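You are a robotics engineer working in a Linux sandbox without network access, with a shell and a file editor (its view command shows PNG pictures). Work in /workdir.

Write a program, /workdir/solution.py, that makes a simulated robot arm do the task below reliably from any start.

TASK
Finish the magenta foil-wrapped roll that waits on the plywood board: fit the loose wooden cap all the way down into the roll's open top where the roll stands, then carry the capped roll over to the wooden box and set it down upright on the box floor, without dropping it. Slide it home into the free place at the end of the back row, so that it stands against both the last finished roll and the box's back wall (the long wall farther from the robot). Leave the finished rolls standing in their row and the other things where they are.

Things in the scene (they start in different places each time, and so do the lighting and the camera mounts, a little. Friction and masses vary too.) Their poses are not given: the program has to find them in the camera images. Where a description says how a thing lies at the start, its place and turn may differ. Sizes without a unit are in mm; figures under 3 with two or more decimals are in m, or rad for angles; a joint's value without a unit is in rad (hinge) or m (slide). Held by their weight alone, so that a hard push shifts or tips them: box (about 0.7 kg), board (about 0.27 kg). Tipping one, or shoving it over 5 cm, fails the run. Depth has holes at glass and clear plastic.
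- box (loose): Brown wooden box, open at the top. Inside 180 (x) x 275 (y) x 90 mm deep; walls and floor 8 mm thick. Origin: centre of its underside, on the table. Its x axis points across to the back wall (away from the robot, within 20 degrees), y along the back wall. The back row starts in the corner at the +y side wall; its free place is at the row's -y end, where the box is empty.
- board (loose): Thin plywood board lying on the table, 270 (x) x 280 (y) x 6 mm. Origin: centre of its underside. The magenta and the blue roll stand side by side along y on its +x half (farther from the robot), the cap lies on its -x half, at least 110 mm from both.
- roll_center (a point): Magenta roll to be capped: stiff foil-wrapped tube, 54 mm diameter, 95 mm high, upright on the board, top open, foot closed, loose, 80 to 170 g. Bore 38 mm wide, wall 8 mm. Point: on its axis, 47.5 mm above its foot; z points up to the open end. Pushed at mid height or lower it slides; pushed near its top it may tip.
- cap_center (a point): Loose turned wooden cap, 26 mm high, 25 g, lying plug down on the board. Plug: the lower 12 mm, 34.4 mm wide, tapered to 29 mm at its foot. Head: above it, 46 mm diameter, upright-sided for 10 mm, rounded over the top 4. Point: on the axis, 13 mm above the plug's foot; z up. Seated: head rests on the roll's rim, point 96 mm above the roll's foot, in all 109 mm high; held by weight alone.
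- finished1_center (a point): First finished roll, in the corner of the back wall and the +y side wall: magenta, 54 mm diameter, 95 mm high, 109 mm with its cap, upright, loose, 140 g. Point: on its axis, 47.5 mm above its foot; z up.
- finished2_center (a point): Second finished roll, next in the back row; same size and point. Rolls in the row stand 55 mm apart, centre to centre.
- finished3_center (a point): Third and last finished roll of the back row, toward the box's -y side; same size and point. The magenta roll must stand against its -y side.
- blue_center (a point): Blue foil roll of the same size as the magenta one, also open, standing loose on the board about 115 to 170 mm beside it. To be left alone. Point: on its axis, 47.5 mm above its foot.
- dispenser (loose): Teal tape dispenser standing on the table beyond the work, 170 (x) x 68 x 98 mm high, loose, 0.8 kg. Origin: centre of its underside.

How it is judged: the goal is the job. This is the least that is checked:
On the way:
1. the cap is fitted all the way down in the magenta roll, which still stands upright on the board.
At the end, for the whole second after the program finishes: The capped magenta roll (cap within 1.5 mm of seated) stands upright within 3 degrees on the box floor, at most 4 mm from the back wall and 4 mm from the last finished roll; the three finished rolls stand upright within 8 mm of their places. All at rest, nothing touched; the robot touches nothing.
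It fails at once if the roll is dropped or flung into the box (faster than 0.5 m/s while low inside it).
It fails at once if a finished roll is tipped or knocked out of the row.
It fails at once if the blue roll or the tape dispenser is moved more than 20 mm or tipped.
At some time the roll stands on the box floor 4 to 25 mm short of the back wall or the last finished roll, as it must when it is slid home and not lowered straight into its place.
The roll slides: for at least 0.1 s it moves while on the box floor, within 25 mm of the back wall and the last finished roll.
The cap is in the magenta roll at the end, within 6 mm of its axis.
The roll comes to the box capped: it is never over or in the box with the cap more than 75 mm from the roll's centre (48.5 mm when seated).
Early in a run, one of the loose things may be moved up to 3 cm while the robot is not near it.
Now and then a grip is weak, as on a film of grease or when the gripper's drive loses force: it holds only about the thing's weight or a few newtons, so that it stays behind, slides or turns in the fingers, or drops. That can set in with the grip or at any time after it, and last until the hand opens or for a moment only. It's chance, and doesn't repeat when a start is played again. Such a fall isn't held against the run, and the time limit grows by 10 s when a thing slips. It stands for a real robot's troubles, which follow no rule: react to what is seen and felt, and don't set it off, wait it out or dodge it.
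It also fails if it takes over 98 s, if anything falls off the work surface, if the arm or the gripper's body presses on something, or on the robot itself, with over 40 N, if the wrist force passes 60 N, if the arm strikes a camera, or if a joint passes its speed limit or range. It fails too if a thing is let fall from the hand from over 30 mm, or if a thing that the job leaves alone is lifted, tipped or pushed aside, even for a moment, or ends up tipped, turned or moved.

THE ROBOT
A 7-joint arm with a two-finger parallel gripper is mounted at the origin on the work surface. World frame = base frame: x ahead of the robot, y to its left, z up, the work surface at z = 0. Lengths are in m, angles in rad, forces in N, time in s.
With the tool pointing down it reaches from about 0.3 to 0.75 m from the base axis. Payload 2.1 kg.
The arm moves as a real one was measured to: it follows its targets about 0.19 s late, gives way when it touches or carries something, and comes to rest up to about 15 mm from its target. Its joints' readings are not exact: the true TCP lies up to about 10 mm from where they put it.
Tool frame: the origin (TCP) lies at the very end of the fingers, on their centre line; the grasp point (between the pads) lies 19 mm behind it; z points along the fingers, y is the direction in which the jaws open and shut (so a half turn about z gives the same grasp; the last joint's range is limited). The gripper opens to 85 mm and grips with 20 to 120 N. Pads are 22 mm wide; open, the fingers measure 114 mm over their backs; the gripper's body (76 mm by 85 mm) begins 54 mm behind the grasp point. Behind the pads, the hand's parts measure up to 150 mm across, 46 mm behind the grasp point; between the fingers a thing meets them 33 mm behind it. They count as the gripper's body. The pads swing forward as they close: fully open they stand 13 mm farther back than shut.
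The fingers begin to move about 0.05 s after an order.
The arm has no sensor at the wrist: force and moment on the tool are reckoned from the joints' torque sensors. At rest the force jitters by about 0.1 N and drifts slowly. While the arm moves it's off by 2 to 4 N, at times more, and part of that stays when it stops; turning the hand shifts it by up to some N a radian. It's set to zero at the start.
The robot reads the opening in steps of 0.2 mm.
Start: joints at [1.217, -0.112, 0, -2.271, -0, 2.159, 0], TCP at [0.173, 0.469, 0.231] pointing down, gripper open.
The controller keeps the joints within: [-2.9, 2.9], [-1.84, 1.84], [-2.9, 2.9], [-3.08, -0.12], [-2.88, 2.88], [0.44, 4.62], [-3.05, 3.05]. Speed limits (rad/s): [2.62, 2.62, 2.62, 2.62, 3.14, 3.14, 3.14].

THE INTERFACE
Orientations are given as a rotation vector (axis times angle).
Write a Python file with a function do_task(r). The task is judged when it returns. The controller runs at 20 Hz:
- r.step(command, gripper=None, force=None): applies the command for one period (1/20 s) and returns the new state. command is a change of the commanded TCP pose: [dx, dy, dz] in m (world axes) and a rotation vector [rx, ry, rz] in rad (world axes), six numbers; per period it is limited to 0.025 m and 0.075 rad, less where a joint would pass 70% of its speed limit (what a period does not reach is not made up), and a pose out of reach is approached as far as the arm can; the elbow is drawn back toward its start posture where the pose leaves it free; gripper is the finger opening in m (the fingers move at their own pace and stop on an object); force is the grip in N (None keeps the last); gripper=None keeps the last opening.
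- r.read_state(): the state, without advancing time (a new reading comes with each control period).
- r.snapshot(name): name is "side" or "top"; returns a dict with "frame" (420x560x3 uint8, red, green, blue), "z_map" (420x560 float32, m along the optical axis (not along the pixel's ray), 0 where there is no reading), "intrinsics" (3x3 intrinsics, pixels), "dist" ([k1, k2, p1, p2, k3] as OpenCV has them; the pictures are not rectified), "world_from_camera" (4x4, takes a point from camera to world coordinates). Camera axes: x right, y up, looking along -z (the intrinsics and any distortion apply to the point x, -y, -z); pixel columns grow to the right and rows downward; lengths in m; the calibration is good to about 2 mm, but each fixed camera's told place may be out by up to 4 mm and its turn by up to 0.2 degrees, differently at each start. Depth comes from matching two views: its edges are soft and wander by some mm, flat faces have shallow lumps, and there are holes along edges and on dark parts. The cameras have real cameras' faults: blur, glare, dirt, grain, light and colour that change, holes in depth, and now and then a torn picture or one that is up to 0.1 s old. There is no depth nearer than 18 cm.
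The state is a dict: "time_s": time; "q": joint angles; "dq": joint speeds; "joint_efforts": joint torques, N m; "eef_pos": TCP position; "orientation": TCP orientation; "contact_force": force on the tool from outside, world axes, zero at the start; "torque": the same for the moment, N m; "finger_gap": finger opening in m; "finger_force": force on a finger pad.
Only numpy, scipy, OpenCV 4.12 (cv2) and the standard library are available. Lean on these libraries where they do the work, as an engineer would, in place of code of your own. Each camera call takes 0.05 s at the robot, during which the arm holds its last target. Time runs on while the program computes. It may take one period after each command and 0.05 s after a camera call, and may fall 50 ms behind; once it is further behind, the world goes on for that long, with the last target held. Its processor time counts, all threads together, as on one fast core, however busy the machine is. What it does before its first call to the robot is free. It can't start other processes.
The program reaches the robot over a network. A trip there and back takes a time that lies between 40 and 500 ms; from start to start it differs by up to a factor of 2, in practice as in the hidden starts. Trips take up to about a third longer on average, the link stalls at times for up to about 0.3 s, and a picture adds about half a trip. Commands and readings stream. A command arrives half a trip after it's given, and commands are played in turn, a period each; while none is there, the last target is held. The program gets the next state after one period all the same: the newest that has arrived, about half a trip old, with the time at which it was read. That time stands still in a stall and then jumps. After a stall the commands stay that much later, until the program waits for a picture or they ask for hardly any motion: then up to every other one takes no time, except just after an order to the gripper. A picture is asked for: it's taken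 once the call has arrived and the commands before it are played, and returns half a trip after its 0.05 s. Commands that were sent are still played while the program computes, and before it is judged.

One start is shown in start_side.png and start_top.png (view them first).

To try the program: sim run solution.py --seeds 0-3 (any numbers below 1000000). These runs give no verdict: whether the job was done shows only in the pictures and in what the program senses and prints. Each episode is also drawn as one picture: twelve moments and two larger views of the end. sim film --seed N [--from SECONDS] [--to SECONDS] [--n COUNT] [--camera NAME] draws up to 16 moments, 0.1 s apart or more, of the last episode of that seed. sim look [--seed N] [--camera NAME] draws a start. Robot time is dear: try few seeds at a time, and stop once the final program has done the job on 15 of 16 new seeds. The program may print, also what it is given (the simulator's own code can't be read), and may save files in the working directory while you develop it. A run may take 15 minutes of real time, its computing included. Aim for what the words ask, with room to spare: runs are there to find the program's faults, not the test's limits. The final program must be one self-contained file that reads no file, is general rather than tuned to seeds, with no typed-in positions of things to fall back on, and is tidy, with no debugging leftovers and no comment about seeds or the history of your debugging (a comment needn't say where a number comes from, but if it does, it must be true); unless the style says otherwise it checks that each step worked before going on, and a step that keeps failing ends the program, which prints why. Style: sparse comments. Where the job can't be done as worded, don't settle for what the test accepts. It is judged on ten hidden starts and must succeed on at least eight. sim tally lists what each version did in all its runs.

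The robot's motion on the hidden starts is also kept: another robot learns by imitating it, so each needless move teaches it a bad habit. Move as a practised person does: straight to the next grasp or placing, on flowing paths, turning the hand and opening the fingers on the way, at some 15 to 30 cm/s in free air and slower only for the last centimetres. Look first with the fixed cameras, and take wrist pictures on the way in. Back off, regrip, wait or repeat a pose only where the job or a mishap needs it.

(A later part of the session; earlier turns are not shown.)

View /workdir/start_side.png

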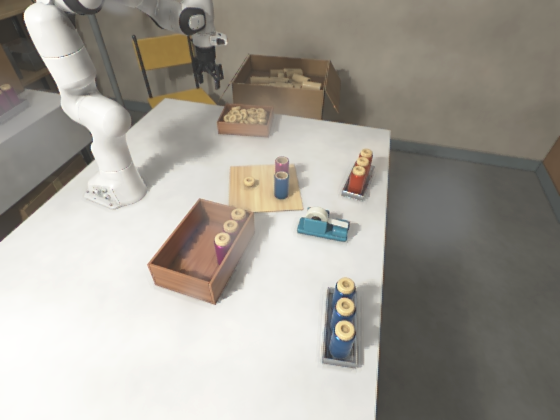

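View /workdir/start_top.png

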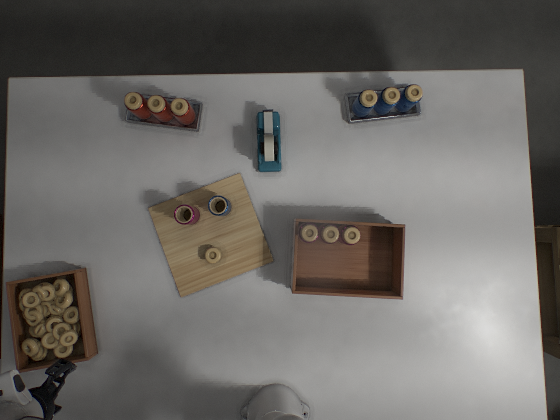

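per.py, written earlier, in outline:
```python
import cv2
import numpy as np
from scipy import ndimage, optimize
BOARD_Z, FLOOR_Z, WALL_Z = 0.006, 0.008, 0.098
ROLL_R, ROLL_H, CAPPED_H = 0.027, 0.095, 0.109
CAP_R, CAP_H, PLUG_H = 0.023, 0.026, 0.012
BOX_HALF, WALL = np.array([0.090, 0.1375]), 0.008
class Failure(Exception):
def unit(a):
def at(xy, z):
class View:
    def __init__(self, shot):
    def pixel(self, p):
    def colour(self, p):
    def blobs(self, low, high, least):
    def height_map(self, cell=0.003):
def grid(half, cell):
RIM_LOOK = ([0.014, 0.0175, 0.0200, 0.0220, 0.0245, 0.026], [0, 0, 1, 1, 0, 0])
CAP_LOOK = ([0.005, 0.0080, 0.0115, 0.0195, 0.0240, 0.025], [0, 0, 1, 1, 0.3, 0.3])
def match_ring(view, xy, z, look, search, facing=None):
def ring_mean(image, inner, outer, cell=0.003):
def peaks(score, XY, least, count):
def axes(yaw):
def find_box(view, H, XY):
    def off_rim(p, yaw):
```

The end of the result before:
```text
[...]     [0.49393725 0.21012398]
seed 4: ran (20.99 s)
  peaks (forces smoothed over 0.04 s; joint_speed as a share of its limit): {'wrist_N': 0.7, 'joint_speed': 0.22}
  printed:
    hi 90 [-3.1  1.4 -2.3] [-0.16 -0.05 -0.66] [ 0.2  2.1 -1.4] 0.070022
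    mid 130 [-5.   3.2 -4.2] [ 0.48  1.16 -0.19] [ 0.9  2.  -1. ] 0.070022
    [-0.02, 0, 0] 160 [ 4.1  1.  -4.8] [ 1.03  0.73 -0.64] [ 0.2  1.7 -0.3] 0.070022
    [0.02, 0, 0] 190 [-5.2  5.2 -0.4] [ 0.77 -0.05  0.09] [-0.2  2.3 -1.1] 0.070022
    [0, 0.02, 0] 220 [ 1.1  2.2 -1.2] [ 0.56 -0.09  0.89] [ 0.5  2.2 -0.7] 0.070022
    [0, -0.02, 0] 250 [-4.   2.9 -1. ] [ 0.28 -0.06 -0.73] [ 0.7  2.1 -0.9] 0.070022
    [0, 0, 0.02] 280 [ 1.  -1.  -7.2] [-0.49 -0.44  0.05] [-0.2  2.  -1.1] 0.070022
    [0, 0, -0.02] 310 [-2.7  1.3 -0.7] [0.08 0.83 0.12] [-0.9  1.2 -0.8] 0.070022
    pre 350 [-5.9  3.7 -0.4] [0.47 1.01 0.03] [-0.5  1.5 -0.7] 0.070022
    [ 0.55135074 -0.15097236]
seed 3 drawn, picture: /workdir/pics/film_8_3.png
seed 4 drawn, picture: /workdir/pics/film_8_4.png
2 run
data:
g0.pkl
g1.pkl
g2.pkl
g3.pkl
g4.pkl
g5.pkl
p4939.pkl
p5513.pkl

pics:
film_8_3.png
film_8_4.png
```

```bash
cd /workdir; cat > v4.py <<'E'
from per import *
import pickle
from scipy.spatial.transform import Rotation as Rot
np.set_printoptions(precision=1,suppress=True,linewidth=200)
rows=[]
for f in ("p4939","p5513"):
    cap,shots,log=pickle.load(open(f"data/{f}.pkl","rb"))
    for t,sd,s in shots[1:]:
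        ims=[]
        R=Rot.from_rotvec(s["orientation"]).as_matrix()
        for d in (t,sd):
            v=View(d);u,w=v.pixel(s["eef_pos"]-.04*R[:,2]).astype(int);sl=np.s_[w-45:w+45,u-45:u+45]
            h=cv2.applyColorMap(np.clip(np.nan_to_num(v.h-s["eef_pos"][2]+.05)/.25*255,0,255).astype(np.uint8),cv2.COLORMAP_TURBO);h[~v.valid]=0
            for im in (d["frame"][...,::-1],h):
                im=cv2.resize(im[sl],None,fx=5,fy=5,interpolation=cv2.INTER_NEAREST)
                for a in(-1,1):
                  for b in(-1,1):
                    q=(v.pixel(s["eef_pos"]+R@[a*.011,b*.035,-.008])-[u-45,w-45]+.5)*5;cv2.circle(im,tuple(int(x) for x in q),2,(0,0,255),-1)
                ims.append(im)
        rows.append(np.hstack(ims))
cv2.imwrite("/tmp/d.png",np.vstack(rows))
for i in list(range(0,90,4))+list(range(130,200,2)):
    p,_,s=log[i];print(i,round(s["time_s"],3),p*1e3,(s["eef_pos"]-p)*1e3,s["contact_force"],(s["q"]-log[129][2]["q"])*1e3)
E
python3 v4.py
```

View /tmp/d.png

```text
0 0.258 [173.3 468.3 231. ] [-0.2  0.4 -0. ] [ 0.1 -0.   0. ] [1123.5 -186.5  487.8   94.4 -847.4 -369.4 1665.3]
4 0.45 [178.4 459.6 231. ] [-5.3  9.1  0.1] [0.2 0.1 0.2] [1123.5 -186.5  487.8   94.4 -847.4 -369.4 1665.3]
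8 0.633 [189.7 440.2 230.8] [-16.4  28.   -0.2] [0.3 0.8 0.5] [1123.5 -186.4  487.    93.6 -847.4 -369.4 1665.3]
12 0.858 [206.3 411.8 230.6] [-27.1  48.   -3.6] [ 0.7  1.9 -0.3] [1117.4 -194.1  475.6   76.6 -847.4 -366.9 1665.3]
16 1.033 [227.4 375.6 230.3] [-36.3  68.3  -4.7] [0.2 1.1 0.7] [1099.9 -227.6  459.3   34.1 -852.9 -350.6 1662.6]
20 1.25 [252.2 333.1 230. ] [-40.5  80.6  -3.9] [0.8 1.4 1. ] [1065.3 -299.3  431.   -45.5 -870.5 -321.4 1644.7]
24 1.433 [279.9 285.7 229.7] [-46.6  94.1  -3.2] [0.9 1.3 0.5] [1022.2 -377.1  398.8 -127.6 -893.4 -291.9 1619.2]
28 1.658 [309.6 234.7 229.3] [-46.   94.7  -2.7] [ 1.6  0.8 -0.1] [ 948.  -483.5  347.7 -232.5 -930.6 -254.6 1571.2]
32 1.825 [340.6 181.7 228.9] [-53.  106.2  -2.3] [ 0.9  1.5 -1.5] [ 877.4 -562.5  301.  -304.1 -962.4 -227.8 1521. ]
36 2.058 [372.  127.9 228.5] [-50.   97.7  -1.7] [0.6 1.2 0.1] [  759.7  -658.1   221.1  -383.9 -1007.2  -189.1  1426.1]
40 2.242 [402.9  74.9 228.1] [-53.9 100.6  -1. ] [ 0.3  1.7 -0.6] [  662.7  -708.3   144.3  -422.2 -1037.6  -154.9  1333.8]
44 2.45 [432.7  23.9 227.7] [-53.6  95.3  -0.2] [0.8 1.  0.4] [  565.1  -728.2    43.7  -434.4 -1056.3  -109.5  1215.7]
48 2.65 [460.3 -23.5 227.3] [-56.9  91.4  -0.7] [ 0.   1.4 -0.1] [  496.2  -724.3   -61.   -429.8 -1056.7   -58.1  1097.4]
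52 2.858 [485.2 -66.  227. ] [-55.7  82.5   0.6] [-0.2  0.8 -1.7] [  460.7  -688.   -172.6  -389.5 -1031.5   -13.8   973.8]
56 3.058 [ 506.3 -102.2  226.8] [-51.7  73.    1.1] [ 0.7  1.9 -1.2] [ 458.8 -622.3 -275.6 -323.3 -950.3   17.   841.2]
60 3.267 [ 522.9 -130.6  226.5] [-45.1  57.7   0.1] [1.  1.7 0. ] [ 485.3 -542.8 -381.8 -243.4 -837.1   32.3  702.7]
64 3.458 [ 534.1 -149.9  226.4] [-37.3  46.2  -0.7] [ 0.9  2.4 -1.1] [ 535.8 -470.6 -477.3 -169.9 -720.4   33.5  587.2]
68 3.617 [ 539.3 -158.7  226.3] [-27.9  33.1  -1.2] [ 0.6  2.2 -1.5] [ 581.5 -410.3 -550.3 -114.5 -618.4   33.5  496.5]
72 3.858 [ 539.5 -159.1  226.3] [-12.2   9.7  -2. ] [ 0.   1.9 -2.5] [ 628.5 -323.4 -623.8  -49.3 -477.9   23.   382.2]
76 3.967 [ 539.5 -159.1  226.3] [-8.   4.3 -1.9] [-0.2  1.4 -1.2] [ 631.1 -291.5 -632.   -29.1 -433.2   12.4  348.5]
80 4.258 [ 539.5 -159.1  226.3] [-2.7  1.9 -2.7] [ 0.4  1.4 -1. ] [ 613.7 -244.5 -613.3   -6.6 -381.    -1.9  314. ]
84 4.458 [ 539.5 -159.1  226.3] [-2.7  1.5 -3.3] [ 0.1  1.5 -1.3] [ 594.8 -234.8 -594.9   -4.6 -370.2   -5.6  306.8]
88 4.658 [ 539.5 -159.1  226.3] [-3.   1.4 -2.4] [ 0.3  1.9 -1.4] [ 549.1 -226.2 -551.1   -3.8 -351.5  -12.   293.4]
130 8.075 [ 539.3 -159.1  156.3] [-4.4  3.  -4.9] [ 1.1  2.8 -2. ] [-69.3   0.   69.6   0.1   0.    4.1  -0. ]
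132 8.183 [ 538.3 -159.1  156.3] [-3.3  3.1 -4.8] [ 1.2  2.9 -2.1] [-69.6  -0.   70.    0.1   0.    4.2  -0. ]
134 8.292 [ 536.4 -159.1  156.3] [-1.4  3.2 -4.8] [ 1.2  3.  -2. ] [-69.6  -0.   70.2   0.1   0.    4.2  -0. ]
136 8.375 [ 533.8 -159.1  156.3] [ 1.2  3.2 -4.9] [ 1.4  3.1 -2. ] [-72.2  -0.   73.    0.1   0.    4.6  -0. ]
138 8.492 [ 531.  -159.1  156.3] [ 4.2  3.2 -5. ] [ 1.1  3.3 -1.9] [-84.4  -0.   85.4   0.1   0.    5.4  -0. ]
140 8.55 [ 528.  -159.1  156.3] [ 7.1  3.1 -5. ] [ 1.5  2.9 -2.2] [-92.5  -0.   93.2   0.1   0.    5.8  -0. ]
142 8.683 [ 525.1 -159.1  156.3] [ 9.8  2.2 -5.2] [ 1.1  1.9 -1.7] [-112.8   -0.   111.6    0.2   -0.     6.1   -0.5]
144 8.775 [ 522.6 -159.1  156.3] [11.9  1.3 -5.4] [ 0.4  1.6 -1.4] [-126.9   -0.1  123.8    0.    -0.     6.1   -1.7]
146 8.883 [ 520.7 -159.1  156.3] [12.7  0.4 -5.7] [ 1.   1.6 -0.6] [-143.2   -1.7  137.6   -2.4    0.     6.6   -3.9]
148 8.967 [ 519.6 -159.1  156.3] [12.1  0.1 -6. ] [ 0.5  1.1 -1.2] [-155.2   -4.9  147.7   -7.     0.     7.6   -6.1]
150 9.083 [ 519.5 -159.1  156.3] [ 9.4 -0.  -6.2] [ 0.4  1.5 -0.9] [-171.1  -11.5  161.3  -15.2    0.     9.3   -9.1]
152 9.183 [ 519.5 -159.1  156.3] [ 7.2  0.1 -6.1] [-0.2  2.5 -0.5] [-183.9  -17.7  172.5  -22.4    0.    10.7  -11.3]
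154 9.267 [ 519.5 -159.1  156.3] [ 5.7  0.3 -5.8] [ 0.1  1.4 -1. ] [-194.   -22.3  181.6  -27.4   -0.    11.6  -12.7]
156 9.375 [ 519.5 -159.1  156.3] [ 4.5  0.6 -5.3] [-0.1  1.5 -1.1] [-206.3  -26.9  193.3  -31.7    0.    12.4  -13.6]
158 9.483 [ 519.5 -159.1  156.3] [ 4.1  0.9 -4.9] [ 0.3  1.7 -0.3] [-217.6  -29.3  204.7  -33.8    0.    13.   -13.8]
160 9.583 [ 519.6 -159.1  156.3] [ 3.9  1.1 -4.8] [ 0.4  1.2 -0.6] [-227.6  -30.1  215.   -34.4    0.    13.4  -13.8]
162 9.683 [ 520.7 -159.1  156.3] [ 2.9  1.3 -4.8] [ 0.9  1.4 -0.6] [-237.2  -30.3  224.9  -34.6    0.    13.8  -13.8]
164 9.783 [ 522.6 -159.1  156.3] [ 1.   1.4 -4.8] [ 0.8  1.2 -1. ] [-246.4  -30.3  234.3  -34.7    0.    14.2  -13.8]
166 9.883 [ 525.1 -159.1  156.3] [-1.4  1.4 -4.9] [ 0.9  1.  -0.7] [-255.5  -30.3  243.4  -34.7    0.    14.4  -13.8]
168 9.967 [ 528.  -159.1  156.3] [-4.2  1.5 -4.9] [ 1.2  1.  -0.9] [-262.7  -30.3  250.8  -34.7    0.    14.7  -13.8]
170 10.058 [ 531.  -159.1  156.3] [-7.   1.8 -4.8] [ 0.5  1.7 -1.5] [-270.1  -30.3  259.1  -34.7    0.    15.3  -13.8]
172 10.167 [ 533.8 -159.1  156.3] [-9.5  2.4 -4.8] [ 0.2  1.5 -0.7] [-278.3  -30.3  268.9  -34.7   -0.    16.5  -13.8]
174 10.267 [ 536.4 -159.1  156.3] [-11.5   3.3  -4.8] [-0.5  1.5 -1. ] [-285.3  -30.3  278.1  -34.7   -0.    18.   -13.8]
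176 10.383 [ 538.3 -159.1  156.3] [-12.3   4.3  -4.1] [-0.6  1.3 -1.5] [-293.   -30.3  288.7  -33.4    0.    18.9  -13.8]
178 10.483 [ 539.3 -159.1  156.3] [-11.6   5.   -2.8] [-0.3  1.6 -0.3] [-299.7  -30.3  297.6  -30.3    0.    18.9  -13.8]
180 10.575 [ 539.5 -159.1  156.3] [-9.9  5.3 -1.3] [ 0.1  2.5 -1.6] [-305.9  -30.2  305.4  -26.8    0.    18.9  -13.8]
182 10.675 [ 539.5 -159.1  156.3] [-8.   5.4 -0.1] [ 0.3  2.2 -1.3] [-312.7  -29.   313.7  -22.7    0.    18.9  -13.8]
184 10.783 [ 539.5 -159.1  156.3] [-6.4  5.4  0.4] [-0.7  1.5 -2. ] [-320.1  -26.4  322.2  -18.5   -0.    18.9  -13.8]
186 10.883 [ 539.5 -159.1  156.3] [-5.6  5.4  0.1] [-0.5  2.5 -1.1] [-327.   -23.9  329.6  -15.9   -0.    18.9  -13.8]
188 10.975 [ 539.5 -159.1  156.3] [-5.3  5.3 -0.2] [-0.1  2.8 -1.3] [-333.3  -22.2  336.   -14.7    0.    18.9  -13.8]
190 11.067 [ 539.5 -158.9  156.3] [-5.2  5.1 -0.5] [-0.   2.3 -1.1] [-339.5  -21.3  342.1  -14.1   -0.    18.9  -13.8]
192 11.183 [ 539.5 -157.9  156.3] [-5.1  3.9 -0.5] [-0.2  2.4 -0.9] [-347.1  -21.   349.6  -13.9    0.    18.9  -13.8]
194 11.283 [ 539.5 -156.   156.3] [-5.1  2.  -0.5] [-0.5  2.5 -0.9] [-353.4  -21.   355.7  -13.8   -0.1   18.9  -13.8]
196 11.375 [ 539.5 -153.5  156.3] [-5.1 -0.4 -0.5] [-0.6  2.8 -0.7] [-358.9  -21.   361.3  -13.8   -0.3   18.9  -13.8]
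198 11.483 [ 539.5 -150.6  156.3] [-4.9 -2.9 -0.5] [-0.4  2.7 -1.2] [-364.8  -21.   367.9  -13.8   -0.3   19.   -13.8]
```

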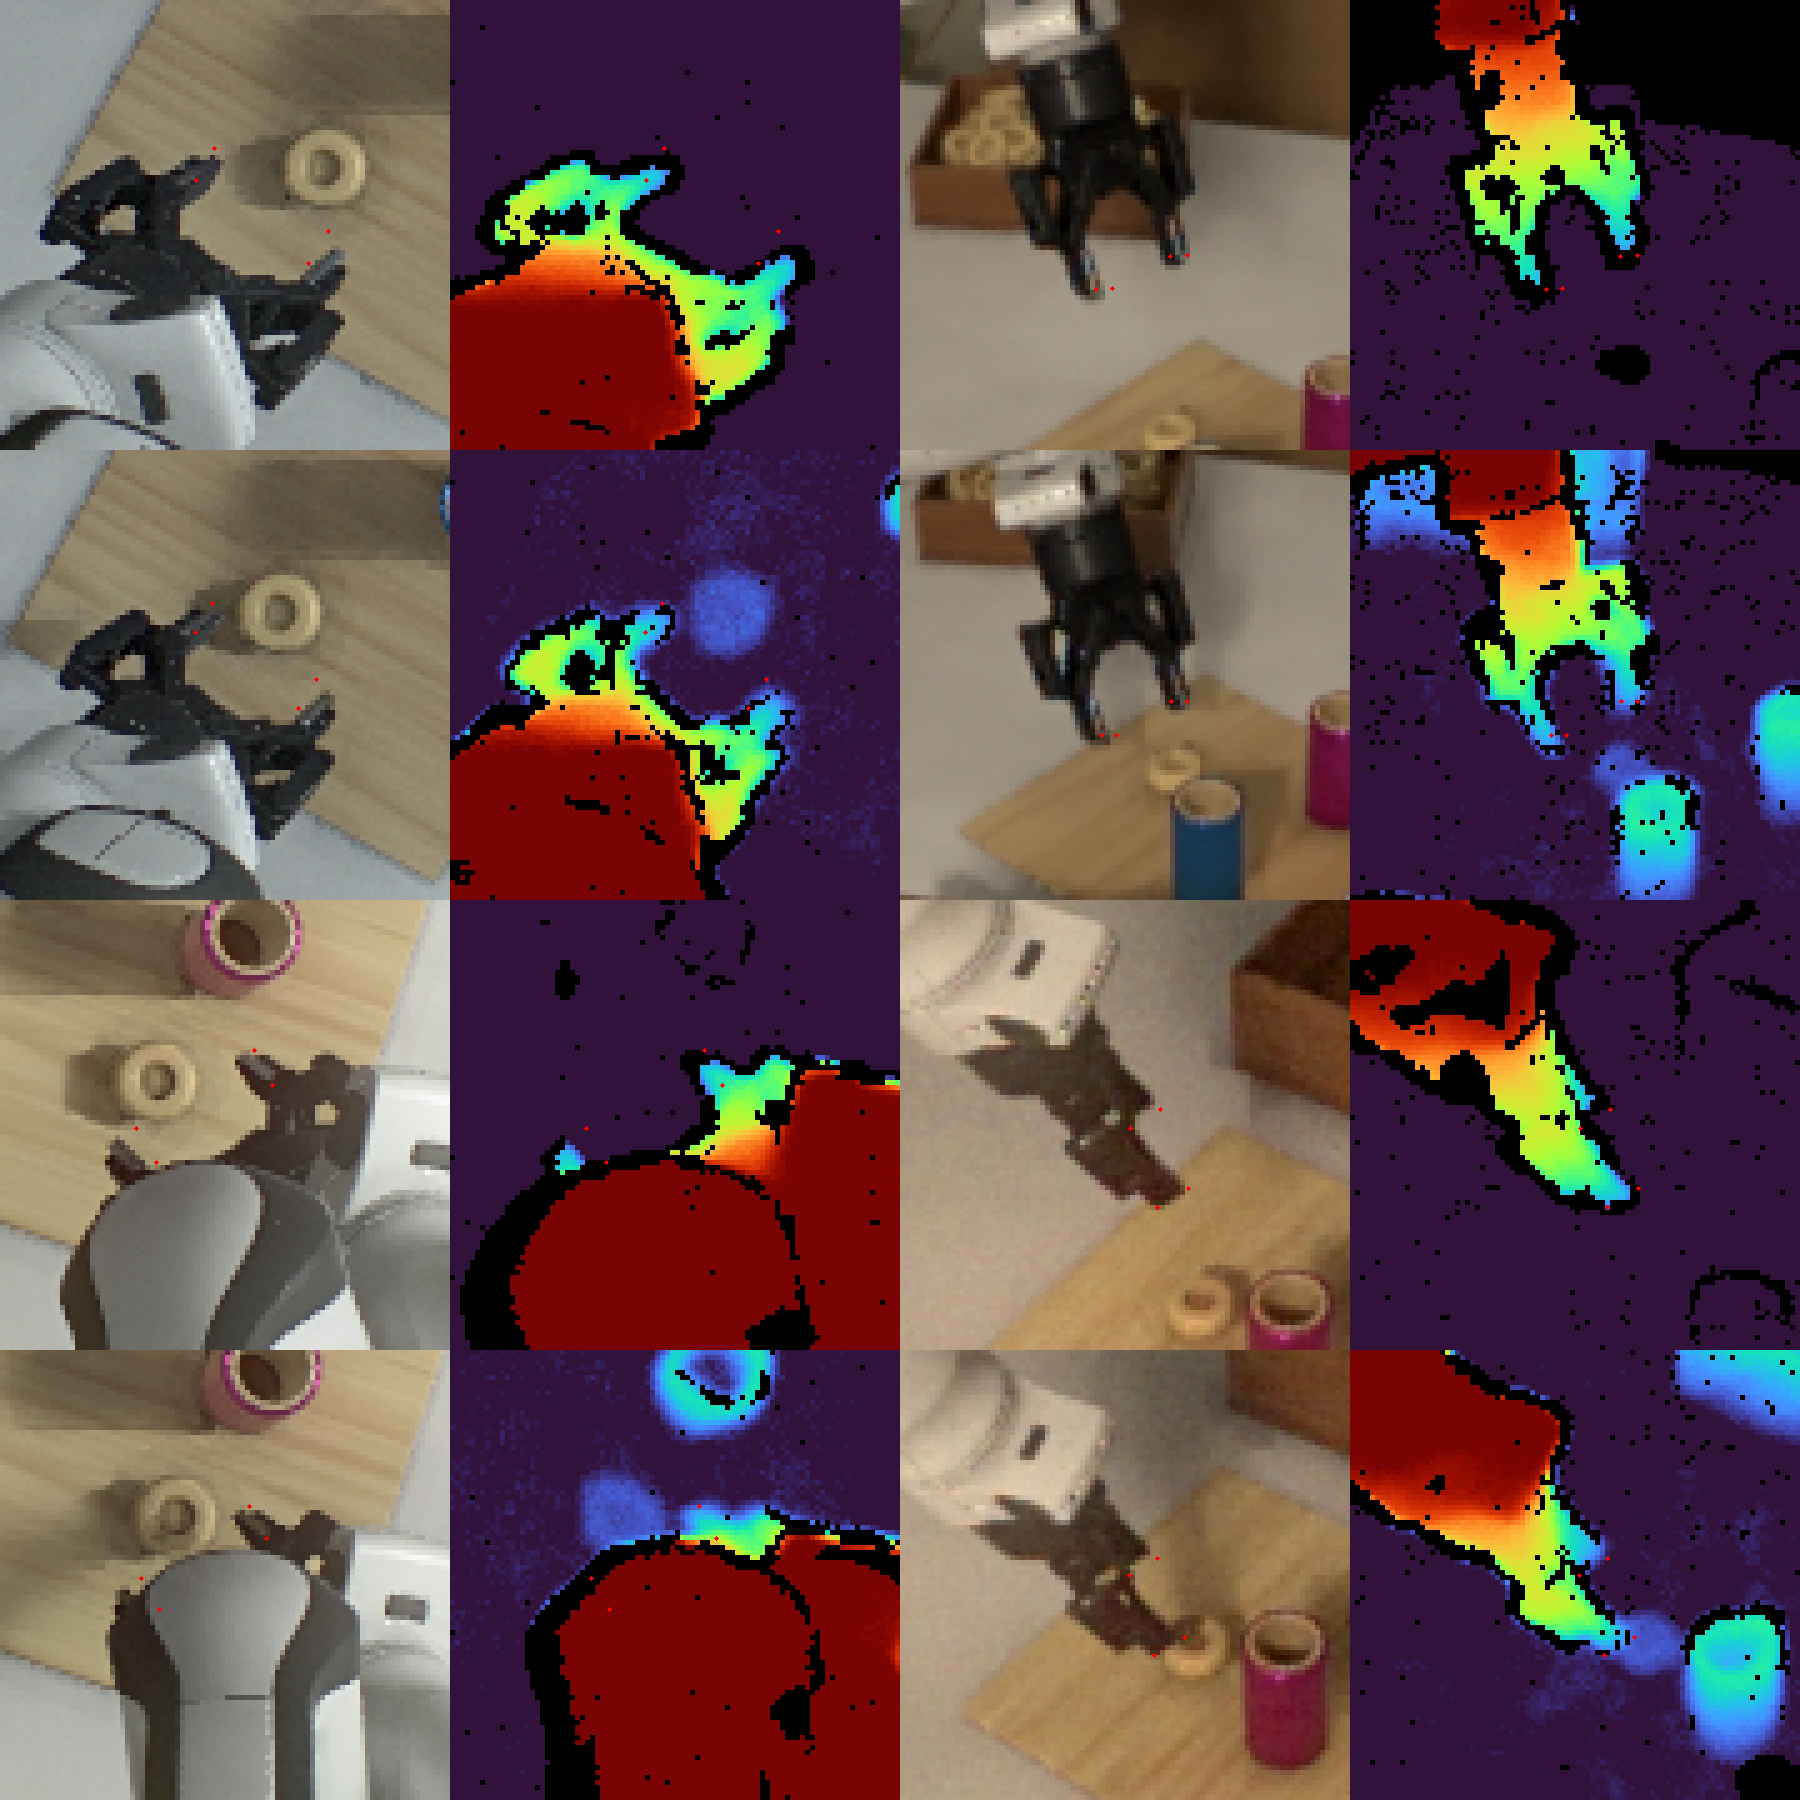

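```bash
cd /workdir; cat > kin.py <<'E'
import numpy as np
from scipy.spatial.transform import Rotation as Rot
LINKS = [(0, 0.333, 0), (0, 0, -1), (0, 0.316, 1), (0.0825, 0, 1), (-0.0825, 0.384, -1), (0, 0, 1), (0.088, 0, 1)]
def frames(q):
    T=np.eye(4);out=[]
    for (a,d,k),t in zip(LINKS,q):
        c,s,ca=np.cos(t),np.sin(t),1-abs(k)
        T=T@np.array([[c,-s,0,a],[s*ca,c*ca,-k,-k*d],[s*k,c*k,ca,ca*d],[0,0,0,1]]);out.append(T)
    return np.array(out)
def jac(q,p):
    F=frames(q);return np.vstack([np.cross(F[:,:3,2],p-F[:,:3,3]).T,F[:,:3,2].T])
E
cat > v5.py <<'E'
from kin import *
import pickle,sys
np.set_printoptions(precision=2,suppress=True,linewidth=200)
for f in ("p4939","p5513"):
    cap,shots,log=pickle.load(open(f"data/{f}.pkl","rb"))
    for i in (0,100,340):
        s=log[i][2];T=frames(s["q"])[-1];print(T[:3,:3].T@(s["eef_pos"]-T[:3,3])*1e3,(Rot.from_matrix(T[:3,:3]).inv()*Rot.from_rotvec(s["orientation"])).as_rotvec(),s["q"])
    L=log[130:]
    t=np.array([l[2]["time_s"] for l in L]);tc=np.median(t-.05*np.arange(len(t)))+.05*np.arange(len(t))
    P=np.array([l[0] for l in L])
    for mode in (0,400,750):
      best=None
      for delay in np.arange(0,.35,.025):
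        A=[];b=[]
        for l,tt in zip(L,t):
            s=l[2];J=jac(s["q"],s["eef_pos"])
            p=np.array([np.interp(tt-delay,tc,P[:,k]) for k in range(3)])
            e=np.r_[p-s["eef_pos"],(Rot.from_rotvec(l[1])*Rot.from_rotvec(s["orientation"]).inv()).as_rotvec()]
            A.append(np.linalg.pinv(J)@e)
        if mode==0 and abs(delay-.15)<.001: E=np.array(A)
      break
    Q=np.array([l[2]["q"] for l in L])
    for i in range(2,len(L)-2,4): print(i+130,(E[i]*1e3).round(0),((Q[i+2]-Q[i-2])/(t[i+2]-t[i-2]+1e-9)*1e3).round(0))
E
python3 v5.py
```

```text
[ -0.   -0.  280.4] [ 0. -0. -0.] [ 1.22 -0.11  0.   -2.27 -0.    2.16 -0.  ]
[ -0.   -0.  280.4] [ 0. -0.  0.] [ 0.56 -0.12  0.03 -2.4  -0.66  2.36  1.63]
[ -0.   -0.  280.4] [ 0. -0.  0.] [ 0.59  0.24 -0.06 -2.41 -1.02  2.62  2.05]
132 [ -2.  -1.  -2.  -4. -21.  19.  22.] [-0.  0.  0. -0.  0. -0.  0.]
136 [ -1.  -6.  -1.  -9. -21.  19.  24.] [ 0.  0. -0.  0. -0.  0.  1.]
140 [  2. -17.   2. -22. -21.  18.  30.] [ 0. -0. -0. -5. -3.  0.  9.]
144 [  5. -29.   4. -33. -21.  17.  34.] [ 17.  -0.  -0. -29.  -5.   2.  30.]
148 [  5. -38.   5. -39. -21.  15.  33.] [ 33. -18.   0. -48.  -3.   0.  42.]
152 [  3. -36.   3. -33. -20.  14.  28.] [ 25. -46.   0. -55.  -1.   0.  27.]
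156 [  1. -28.   2. -24. -20.  14.  25.] [  7. -33.  -0. -31.  -0.   0.   7.]
160 [  1. -24.   2. -20. -20.  14.  24.] [-0. -8.  0. -7.  0. -0.  0.]
164 [  1. -22.   1. -19. -20.  14.  23.] [-0.  0. -0. -0. -0. -0.  0.]
168 [ -1. -15.  -1.  -9. -20.  15.  19.] [ 0. -0.  0. -0.  0.  0.  0.]
172 [ -5.  -2.  -4.   5. -20.  16.  12.] [ 0.  0. -2.  0. -0.  2. -0.]
176 [ -7.  10.  -7.  19. -19.  16.   5.] [ -0.   0. -23.  10.  -5.  11.   0.]
180 [ -6.  19.  -6.  24. -18.  16.  -0.] [ -0.   2. -26.  32.  -4.   1.  -0.]
184 [ -4.  18.  -4.  19. -17.  16.  -1.] [  0.  17. -15.  31.  -2.   0.   0.]
188 [ -4.  15.  -3.  16. -17.  16.  -1.] [-0. 16. -4. 13. -0.  2. -0.]
192 [ -3.  13.  -3.  15. -17.  15.  -1.] [ 0.  3. -1.  2. -0.  1.  0.]
196 [ -1.  16.  -1.  19. -15.  12.   1.] [-0.  2. -1.  4.  0.  0. -0.]
200 [  4.  22.   4.  27. -11.   6.   6.] [ 2. 15. -0. 21.  0. -0.  0.]
204 [ 8. 26.  8. 32. -7. -1. 11.] [28. 31. -0. 38. -0. -0. -0.]
208 [ 9. 26.  9. 33. -3. -8. 15.] [45. 42.  0. 50.  0.  0. -0.]
212 [  8.  22.   7.  29.  -1. -11.  17.] [34. 39. -0. 44. -0. -0.  0.]
216 [  5.  14.   4.  21.  -1. -11.  16.] [13. 20.  0. 21. -0.  0. -0.]
220 [  4.  12.   4.  19.  -1. -11.  16.] [2. 3. 0. 3. 0. 0. 0.]
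224 [  3.  11.   3.  18.  -2. -10.  16.] [ 3.  0. -0.  0.  0. -0.  0.]
228 [ 0.  7. -0. 12. -4. -6. 13.] [ 0. -0. -3. -0.  0.  0. -0.]
232 [-5. -3. -5. -1. -9.  2.  8.] [ -0.  -0. -28.  -0.  -0.  -0.  -0.]
236 [ -6. -11.  -7. -13. -13.  10.   3.] [  0.  -0. -42.  -1.   0.   0.   0.]
240 [ -6. -17.  -6. -19. -16.  14.  -0.] [  0.   0. -37. -13.  -0.  -0.  -0.]
244 [ -4. -18.  -4. -17. -16.  15.  -1.] [  0.  -0. -19. -14.  -0.  -0.   0.]
248 [ -3. -18.  -3. -16. -16.  15.  -1.] [-0.  0. -1. -2. -0.  0. -0.]
252 [ -3. -18.  -3. -15. -16.  15.  -1.] [-0.  0.  0.  0.  0. -0. -0.]
256 [ -3. -22.  -3. -15. -12.  11.  -6.] [ 0. -0.  0. -0.  0. -0.  0.]
260 [ -2. -32.  -2. -14.  -2.   2. -17.] [  0. -11.  -0.   0.   0.   0.   0.]
264 [ -1. -38.  -0. -12.  11.  -9. -31.] [ -0. -46.  -0.  -0.   0.  -0.  -6.]
268 [ -1. -38.   0. -11.  16. -14. -36.] [ -0. -56.   1.   1.  -1.   0. -25.]
272 [  1. -30.   0. -10.  25. -20. -37.] [  0. -47.  -0.  -0.  -0.  -6. -27.]
276 [  1. -26.   0.  -9.  25. -18. -34.] [  0. -11.   0.   0.  -0.  -9. -11.]
280 [  1. -24.   0.  -9.  25. -16. -32.] [-0. -7.  0. -0.  0. -5. -5.]
284 [  1. -22.   0. -10.  23. -15. -30.] [-0. -1. -0.  0. -0. -0. -1.]
288 [ -0. -16.  -0. -11.  16.  -9. -22.] [ 0.  0.  0. -0. -0. -0. -0.]
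292 [ -1.  -5.  -1. -13.   5.   1. -10.] [-0.  0.  0. -3.  0. -0.  0.]
296 [ -2.   7.  -2. -12.  -7.  12.   4.] [ -1.  -0.   0. -24.  -0.   0.  -0.]
300 [ -3.  15.  -3.  -7. -14.  19.  12.] [ -3.  11.  -0. -27.  -0.  -0.   0.]
304 [ -3.  11.  -3.  -4. -16.  21.  14.] [-2. 38. -0. -6. -0.  0. -0.]
308 [ -2.   3.  -3.  -3. -16.  21.  14.] [-1. 31. -0. -0.  0.  0. -0.]
312 [ -2.   1.  -3.  -3. -16.  21.  14.] [-0.  4.  0. -0. -0.  0.  0.]
316 [ -4.  20.  -4.  -6. -34.  37.  35.] [ -1.  16.   0.  -2. -19.  19.  12.]
320 [ -6.  65.  -8.  -9. -76.  71.  88.] [ -15.  137.   -0.  -30. -189.  132.  200.]
324 [ -4.  91. -13.   2. -96.  80. 110.] [  -5.  292.  -27.  -19. -327.  217.  367.]
328 [  1.  91. -17.  15. -96.  69. 109.] [  -0.  332.  -58.    0. -356.  233.  395.]
332 [  6.  63. -13.  28. -66.  38.  76.] [  12.  274.  -67.   15. -273.  179.  307.]
336 [  6.  17.  -5.  21. -28.  12.  32.] [ 44. 130. -57.  45. -78.  59. 104.]
340 [  5.  10.  -4.  14. -23.  11.  26.] [ 46.   7. -40.  22.  -0.   2.   3.]
344 [  4.  10.  -4.  12. -22.  12.  25.] [ 39.   0. -39.   4.   0.   5.   0.]
[ -0.   -0.  280.4] [0. 0. 0.] [ 1.22 -0.11 -0.   -2.27 -0.    2.16  0.  ]
[  0.   -0.  280.4] [0. 0. 0.] [ 0.43 -0.1  -0.84 -2.37  0.59  2.5  -1.44]
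[  0.   -0.  280.4] [0. 0. 0.] [-0.45  0.29  0.09 -2.35  1.05  2.7  -1.92]
132 [ -1.  -3.   1.   5.   9.   8. -18.] [-1. -0.  3.  0. -0.  1. -0.]
136 [ -2.  -8.  -0.  -1.   7.  10. -19.] [-74.  -0.  76.  -0.   0.   6.   0.]
140 [ -2. -19.  -2. -14.   3.  12. -20.] [-148.   -0.  137.    0.   -0.    3.   -2.]
144 [ -1. -37.  -3. -34.  -3.  17. -22.] [-152.   -9.  130.  -13.    0.    2.  -17.]
148 [ -1. -44.  -3. -42.  -7.  19. -20.] [-139.  -49.  119.  -64.   -0.   14.  -26.]
152 [  0. -37.  -1. -33.  -9.  18. -16.] [-125.  -59.  111.  -66.   -0.   12.  -20.]
156 [  1. -28.  -0. -23. -10.  16. -13.] [-109.  -32.  107.  -29.    0.    6.   -5.]
160 [  1. -25.  -1. -21. -10.  15. -12.] [-98.  -5. 101.  -4.  -0.   4.   0.]
164 [  1. -24.  -0. -19. -11.  15. -11.] [-92.   0.  93.  -0.   0.   3.  -0.]
168 [  2. -15.   1.  -8. -11.  13.  -8.] [-84.  -0.  90.   0.  -0.   5.  -0.]
172 [  2.  -2.   2.   8. -10.  10.  -2.] [-73.   0.  91.   0.  -0.  13.   0.]
176 [  2.  12.   1.  25. -11.   6.   4.] [-67.  -0.  90.  20.   0.   4.   0.]
180 [  1.  21.   1.  28. -12.   5.   8.] [-67.   6.  84.  40.   0.  -0.  -0.]
184 [  0.  18.  -1.  22. -14.   6.  10.] [-69.  25.  76.  32.  -0.   0.   0.]
188 [  0.  14.  -1.  18. -15.   7.  11.] [-68.  14.  68.  10.   0.   0.  -0.]
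192 [  1.  12.  -1.  17. -16.   7.  11.] [-64.   2.  63.   1.  -0.  -0.   0.]
196 [  3.  10.   1.  13. -16.  11.  14.] [-57.   0.  61.   0.  -1.   0.   0.]
200 [  7.   5.   5.   6. -14.  17.  20.] [-40.  -0.  68.   0.  -0.  12.  -0.]
204 [ 10.  -2.   7.  -3. -11.  22.  28.] [-19.   0.  73.  -0.   0.  25.  14.]
208 [  9.  -6.   6. -10. -10.  24.  28.] [-8. -0. 69. -2. -0. 31. 39.]
212 [  5.  -8.   3. -11.  -9.  21.  24.] [-10.   0.  55. -13.   0.  30.  29.]
216 [  3.  -8.   1. -10. -10.  18.  21.] [-24.   0.  35.  -6.  -0.  10.   7.]
220 [  3.  -8.   0.  -9. -10.  16.  20.] [-31.  -0.  26.  -0.   0.   0.  -0.]
224 [  2.  -8.  -0.  -8. -11.  16.  20.] [-26.   0.  25.  -0.  -0.  -0.   0.]
228 [ -2.  -4.  -4.  -3. -13.  10.  16.] [-30.  -0.  17.   0.  -0.   0.  -0.]
232 [ -5.   2.  -7.   6. -17.   3.   9.] [-44.   0.   4.  -0.   0.  -0.   0.]
236 [ -7.   7.  -8.  14. -20.  -5.   3.] [-53.  -0.   0.   0. -11.  -0.   0.]
240 [ -6.  11.  -6.  19. -18. -10.  -1.] [-51.   0.   4.   0. -21.   0.   0.]
244 [ -3.  12.  -3.  20. -16. -10.  -1.] [-40.  -0.  17.   4. -11.   0.   0.]
248 [ -2.  12.  -2.  19. -15. -10.  -1.] [-26.   0.  27.   1.  -2.  -0.  -0.]
252 [ -2.  11.  -3.  19. -15. -10.  -1.] [-24.   0.  26.   0.  -1.   0.  -0.]
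256 [ -2.   7.  -3.  19. -21. -13.   5.] [-24.  -0.  22.   2.  -7.  -0.  -0.]
260 [ -3.  -4.  -5.  18. -30. -21.  19.] [-21.   0.  17.  16. -30.   0.   0.]
264 [ -3. -14.  -5.  14. -36. -29.  33.] [-18.  -0.  11.  31. -48.  -5.   5.]
268 [ -2. -25.  -6.   8. -38. -35.  42.] [-16. -17.   6.  30. -60. -36.  48.]
272 [ -2. -23.  -5.   5. -31. -31.  37.] [-13. -39.   5.   9. -44. -35.  46.]
276 [ -2. -15.  -4.   5. -25. -26.  29.] [ -9. -18.   7.   0. -11. -12.  14.]
280 [ -2. -14.  -4.   5. -24. -25.  29.] [-7. -0.  7.  0. -1. -1.  1.]
284 [ -2. -13.  -4.   5. -23. -24.  28.] [-7.  0.  7.  0. -0. -0.  0.]
288 [ -2.  -6.  -3.   4. -15. -18.  19.] [-7. -0.  7. -0.  0. -0.  0.]
292 [-1.  7. -1.  3.  0. -7.  3.] [-8.  1.  9.  0. -0. -0. -0.]
296 [-1. 15.  0.  2. 11.  1. -9.] [-10.  28.  11.  -0.  -0.   0.   0.]
300 [ -1.  14.   1.   1.  22.   9. -20.] [-13.  52.  14.  -0.   0.  -0.  -0.]
304 [ -1.   6.   2.   1.  23.  10. -21.] [-14.  34.  15.   0.   0.  -0.  -0.]
308 [ -1.   2.   2.   1.  23.  10. -21.] [-13.   4.  13.   0.  -0.   0.  -0.]
312 [ -1.   2.   2.   1.  23.  10. -21.] [-12.   0.  12.  -0.   0.  -0.   0.]
316 [ -1.  25.   5.  -2.  49.  29. -50.] [-11.   3.  12.  -0.   3.   0.  -0.]
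320 [  -1.   63.   10.   -5.   91.   63. -100.] [ -16.   92.   32.  -10.  150.   74. -139.]
324 [  -5.   97.   18.    4.  121.   78. -137.] [ -34.  261.   73.  -15.  337.  200. -361.]
328 [ -12.   97.   23.   20.  119.   65. -134.] [ -66.  331.  111.    0.  385.  228. -432.]
332 [-13.  60.  18.  33.  75.  33. -84.] [ -82.  272.  112.   30.  280.  160. -331.]
336 [ -8.  20.  10.  24.  37.  13. -40.] [ -63.  129.   69.   54.   75.   53. -106.]
340 [ -7.   9.   8.  16.  30.  11. -32.] [-44.  10.  44.  23.   0.   7.  -3.]
344 [ -6.  10.   8.  13.  28.  12. -31.] [-37.  -0.  39.   3.  -0.   8.  -0.]
```

```bash
cd /workdir; cat > v6.py <<'E'
from kin import *
import pickle,sys
from scipy.optimize import least_squares
np.set_printoptions(precision=2,suppress=True,linewidth=200)
Kq=np.array([40,30,50,25,35,25,10.]);Dq=np.array([4,6,5,5,3,2,1.])
for f in ("p4939","p5513"):
    cap,shots,log=pickle.load(open(f"data/{f}.pkl","rb"))
    L=log[132:]
    t=np.array([l[2]["time_s"] for l in L]);tc=np.median(t-.05*np.arange(len(t)))+.05*np.arange(len(t))
    P=np.array([l[0] for l in L]);J=np.array([jac(l[2]["q"],l[2]["eef_pos"]) for l in L]);Ji=np.linalg.pinv(J)
    X=np.array([l[2]["eef_pos"] for l in L]);dq=np.array([l[2]["dq"] for l in L])
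    er=np.array([(Rot.from_rotvec(l[1])*Rot.from_rotvec(l[2]["orientation"]).inv()).as_rotvec() for l in L])
    mv=np.abs(dq)>.012
    def tau(x):
        p=np.c_[tuple(np.interp(t-x[0],tc,P[:,k]) for k in range(3))];e=np.c_[p-X,er]
        v=np.einsum("nij,nj->ni",J,dq)
        w=e*np.repeat(x[1:3],3)-v*np.repeat(x[3:5],3)
        return np.einsum("nij,ni->nj",J,w)+Kq*np.einsum("nij,nj->ni",Ji,e)-x[5]*Dq*dq
    def res(x): return (tau(x)-x[6:13]*np.sign(dq)-x[13:20])[mv]
    x0=np.r_[.1,400,15,37,2,1,np.ones(7)*.5,np.zeros(7)]
    o=least_squares(res,x0,x_scale=np.abs(x0)+.1,loss="soft_l1",f_scale=.1);x=o.x;print(x[:6],x[6:13],x[13:],res(x).std())
    T=tau(x)
    for i in range(0,len(L),6): print(i+132,T[i],(dq[i]*1e3).round())
E
python3 v6.py
```

```text
[ 0.34 38.14  3.36 -5.34  0.24  0.6 ] [ 0.11  0.56  2.31  0.49 -0.29  0.48  0.26] [ 0.05 -0.31  2.23  0.15 -0.84  0.03 -0.02] 0.08569433247866445
132 [-0.04 -0.23 -0.07 -0.03 -0.75  0.56  0.26] [ 1.  2. -0.  0.  0. -1.  2.]
138 [-0.04 -0.23 -0.07 -0.02 -0.74  0.55  0.25] [-0.  1.  1.  1. -2.  2.  4.]
144 [ 0.11 -0.57  0.15 -0.35 -0.7   0.51  0.27] [ 14.   2.   0. -28.  -5.   4.  29.]
150 [ 0.11 -0.95  0.2  -0.46 -0.69  0.45  0.26] [ 34. -37.   0. -58.  -2.   3.  38.]
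156 [ 0.11 -0.88  0.14 -0.38 -0.7   0.42  0.27] [  6. -32.   1. -32.   1.  -1.   9.]
162 [ 0.11 -0.86  0.14 -0.36 -0.71  0.42  0.27] [ 1. -3.  1. -2.  2.  2.  2.]
168 [ 0.09 -0.84  0.11 -0.31 -0.71  0.43  0.26] [-0. -0.  2. -1.  0. -0.  1.]
174 [-0.11 -0.48 -0.09  0.17 -0.73  0.46  0.18] [ 1. -0. -9. -1. -1. 11.  2.]
180 [-0.18  0.11 -0.13  0.62 -0.7   0.49  0.03] [  1.   1. -26.  32.  -7.  -1.  -0.]
186 [-0.14  0.31 -0.14  0.61 -0.66  0.51 -0.03] [  2.  20. -10.  25.  -2.   1.   1.]
192 [-0.1   0.26 -0.13  0.6  -0.66  0.49 -0.03] [-0.  2. -2.  2.  1.  1.  1.]
198 [-0.04  0.26 -0.06  0.59 -0.63  0.47 -0.03] [-0.  8. -2. 11. -1.  1.  1.]
204 [ 0.21  0.29  0.31  0.68 -0.43  0.32  0.04] [28. 32. -0. 37. -1.  0.  0.]
210 [ 0.24  0.28  0.39  0.69 -0.16  0.02  0.15] [45. 45. -1. 52. -1. -2. -0.]
216 [ 0.21  0.27  0.25  0.65 -0.04 -0.19  0.2 ] [11. 18. -2. 17.  1.  1.  0.]
222 [ 0.18  0.27  0.19  0.64 -0.04 -0.21  0.21] [ 3.  0.  2.  0.  1.  1. -1.]
228 [ 0.13  0.26  0.13  0.61 -0.04 -0.21  0.2 ] [-0. -2. -0. -0.  0. -0. -2.]
234 [-0.1  -0.03 -0.    0.18 -0.25 -0.04  0.11] [ -1.   2. -43.  -2.  -0.   0.   1.]
240 [-0.17 -0.37 -0.1  -0.25 -0.49  0.22  0.01] [ -0.  -0. -37. -13.  -2.  -1.  -0.]
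246 [-0.12 -0.63 -0.14 -0.3  -0.63  0.41 -0.04] [ 2.  1. -5. -5.  1. -2.  0.]
252 [-0.1  -0.64 -0.15 -0.29 -0.62  0.42 -0.03] [ 1.  0.  2. -1.  0. -2. -0.]
258 [-0.1  -0.68 -0.14 -0.27 -0.59  0.4  -0.05] [ 1. -2. -0. -1. -0. -0. -1.]
264 [-0.06 -0.87 -0.06 -0.15 -0.1   0.07 -0.22] [ -2. -49.  -1.   1.  -1.   1.  -1.]
270 [-0.05 -0.85 -0.04 -0.13  0.12 -0.09 -0.26] [  1. -59.  -1.  -1.  -0.   3. -24.]
276 [-0.   -0.84 -0.01 -0.23  0.85 -0.49 -0.36] [  1. -11.  -0.  -1.  -0. -10. -11.]
282 [ 0.01 -0.76 -0.   -0.26  0.86 -0.46 -0.34] [-3. -2. -2. -2. -0. -2. -3.]
288 [ 0.01 -0.72 -0.01 -0.28  0.82 -0.43 -0.33] [-1.  0.  0. -1. -1.  0. -0.]
294 [-0.04 -0.2  -0.06 -0.41  0.38 -0.15 -0.18] [ -1.   1.  -1. -12.  -1.  -1.   0.]
300 [-0.08  0.37 -0.11 -0.26 -0.22  0.27  0.03] [ -5.   6.   2. -31.  -0.  -2.   1.]
306 [-0.08  0.16 -0.11 -0.13 -0.56  0.55  0.15] [ 0. 41.  0.  0.  2.  1. -1.]
312 [-0.07 -0.03 -0.1   0.03 -0.57  0.59  0.15] [ 0. -2.  0. -1. -2.  1.  2.]
318 [-0.07  0.05 -0.13 -0.06 -0.54  0.57  0.19] [ -9.  56.  -1. -14. -87.  67.  76.]
324 [-0.12  0.26 -0.19 -0.26 -0.36  0.59  0.16] [   1.  300.  -31.  -20. -338.  222.  380.]
330 [ 0.08  0.32 -0.14  0.16 -0.61  0.45  0.23] [   0.  311.  -63.    2. -332.  216.  369.]
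336 [ 0.21  0.03  0.    0.65 -0.9   0.4   0.3 ] [ 46. 107. -52.  50. -48.  42.  69.]
342 [ 0.12  0.1  -0.04  0.57 -0.81  0.41  0.29] [ 42.  -1. -39.  11.  -0.   2.  -2.]
348 [ 0.12  0.15 -0.03  0.52 -0.7   0.41  0.27] [ 34.  -1. -35.   1.   2.   5.  -0.]
[ 0.45 17.94  1.43 -3.09 -2.07  0.05] [-3.81  0.48  1.36  0.4   0.56  0.43  0.19] [-3.84 -0.24 -1.4   0.06 -0.02 -0.14  0.01] 0.12402343143811537
132 [-0.06 -0.26 -0.01  0.16  0.28  0.27 -0.21] [ 0. -1.  3. -0.  1.  2.  1.]
138 [-0.05 -0.26 -0.07  0.14  0.25  0.25 -0.18] [-132.    2.  130.   -2.    1.    5.    1.]
144 [ 0.02 -0.54 -0.05 -0.13  0.05  0.34 -0.17] [-153.   -3.  131.   -6.   -1.   -0.  -17.]
150 [ 0.08 -0.86 -0.03 -0.45 -0.19  0.38 -0.15] [-132.  -63.  116.  -76.    3.   15.  -26.]
156 [ 0.07 -0.89 -0.04 -0.49 -0.35  0.41 -0.15] [-110.  -31.  108.  -26.   -1.    4.   -4.]
162 [ 0.03 -0.81 -0.07 -0.48 -0.39  0.4  -0.15] [-95.  -1.  96.  -2.   0.   3.  -1.]
168 [ 0.03 -0.81 -0.07 -0.48 -0.43  0.38 -0.15] [-87.   2.  91.  -2.  -1.   6.  -1.]
174 [ 0.01 -0.54 -0.08 -0.12 -0.45  0.29 -0.13] [-69.   1.  92.   1.  -1.  14.   3.]
180 [-0.    0.02 -0.09  0.42 -0.46  0.27 -0.06] [-66.   6.  85.  42.   2.   1.  -2.]
186 [-0.02  0.41 -0.11  0.5  -0.5   0.2   0.1 ] [-70.  22.  71.  20.   3.  -2.   1.]
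192 [-0.01  0.34 -0.11  0.49 -0.56  0.23  0.11] [-65.  -0.  61.   1.   1.  -1.  -2.]
198 [ 0.02  0.32 -0.09  0.49 -0.62  0.24  0.09] [-49.   1.  63.   2.  -0.   6.  -1.]
204 [ 0.06  0.18 -0.07  0.3  -0.62  0.27  0.11] [-17.  -0.  75.  -0.  -3.  24.  16.]
210 [ 0.01 -0.04 -0.12 -0.07 -0.46  0.36  0.18] [-6. -1. 64. -9.  0. 31. 38.]
216 [ 0.02 -0.18 -0.1  -0.2  -0.37  0.4   0.21] [-18.   2.  41. -11.   1.  16.  13.]
222 [ 0.07 -0.26 -0.03 -0.21 -0.35  0.44  0.22] [-27.   1.  25.   1.   1.   3.  -2.]
228 [ 0.06 -0.26 -0.04 -0.2  -0.35  0.46  0.24] [-30.  -0.  16.   1.  -1.   1.  -2.]
234 [-0.01 -0.12 -0.09 -0.06 -0.41  0.35  0.25] [-49.   2.   1.  -2.  -0.  -0.   0.]
240 [-0.03  0.11 -0.09  0.28 -0.49  0.05  0.1 ] [-51.   1.   4.   1. -20.  -1.   0.]
246 [-0.05  0.29 -0.1   0.52 -0.54 -0.21 -0.03] [-31.  -2.  25.   2.  -6.  -0.  -1.]
252 [-0.08  0.32 -0.14  0.52 -0.55 -0.23 -0.03] [-25.   1.  25.   0.  -2.  -1.  -1.]
258 [-0.07  0.3  -0.13  0.53 -0.54 -0.2  -0.05] [-21.   1.  18.   7. -17.   3.  -0.]
264 [-0.02 -0.   -0.09  0.45 -0.59 -0.33  0.  ] [-18.   1.  13.  31. -48.  -3.   1.]
270 [-0.06 -0.44 -0.15  0.19 -0.66 -0.57  0.23] [-14. -31.   4.  19. -59. -40.  55.]
276 [-0.07 -0.49 -0.17  0.18 -0.81 -0.63  0.29] [ -9. -17.   9.   0.  -9.  -9.  12.]
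282 [-0.08 -0.47 -0.18  0.15 -0.83 -0.63  0.3 ] [-7. -1.  5. -1.  0. -2. -1.]
288 [-0.08 -0.48 -0.18  0.16 -0.83 -0.63  0.29] [-8. -1.  9.  2.  2. -1. -0.]
294 [-0.06 -0.17 -0.12  0.09 -0.49 -0.46  0.19] [-7.  4.  9.  1.  2. -0. -0.]
300 [-0.05  0.19 -0.03 -0.12  0.25 -0.15  0.01] [-13.  53.  13.  -2.   1.   1.   2.]
306 [-0.03  0.08  0.08  0.02  0.76  0.21 -0.2 ] [-13.  16.  16.  -1.  -1.  -1.  -0.]
312 [-0.03  0.03  0.08  0.07  0.79  0.27 -0.22] [-12.  -1.  12.  -1.  -1.  -1.  -1.]
318 [-0.07  0.05  0.05  0.03  0.81  0.24 -0.16] [-12.  16.  17.  -1.  29.   1.  -2.]
324 [-0.05  0.26  0.03 -0.06  0.36  0.24 -0.16] [ -33.  270.   76.  -16.  344.  207. -371.]
330 [-0.11  0.38  0.08  0.18  0.38  0.14 -0.17] [ -80.  314.  123.   -1.  355.  209. -411.]
336 [-0.26  0.34  0.36  0.63  1.    0.28 -0.33] [ -62.  134.   67.   57.   68.   51. -102.]
342 [-0.26  0.16  0.38  0.5   1.02  0.34 -0.33] [-38.   2.  43.  12.  -0.   7.  -0.]
348 [-0.24  0.21  0.32  0.44  0.9   0.33 -0.3 ] [-36.  -1.  36.   2.  -1.   6.  -2.]
```

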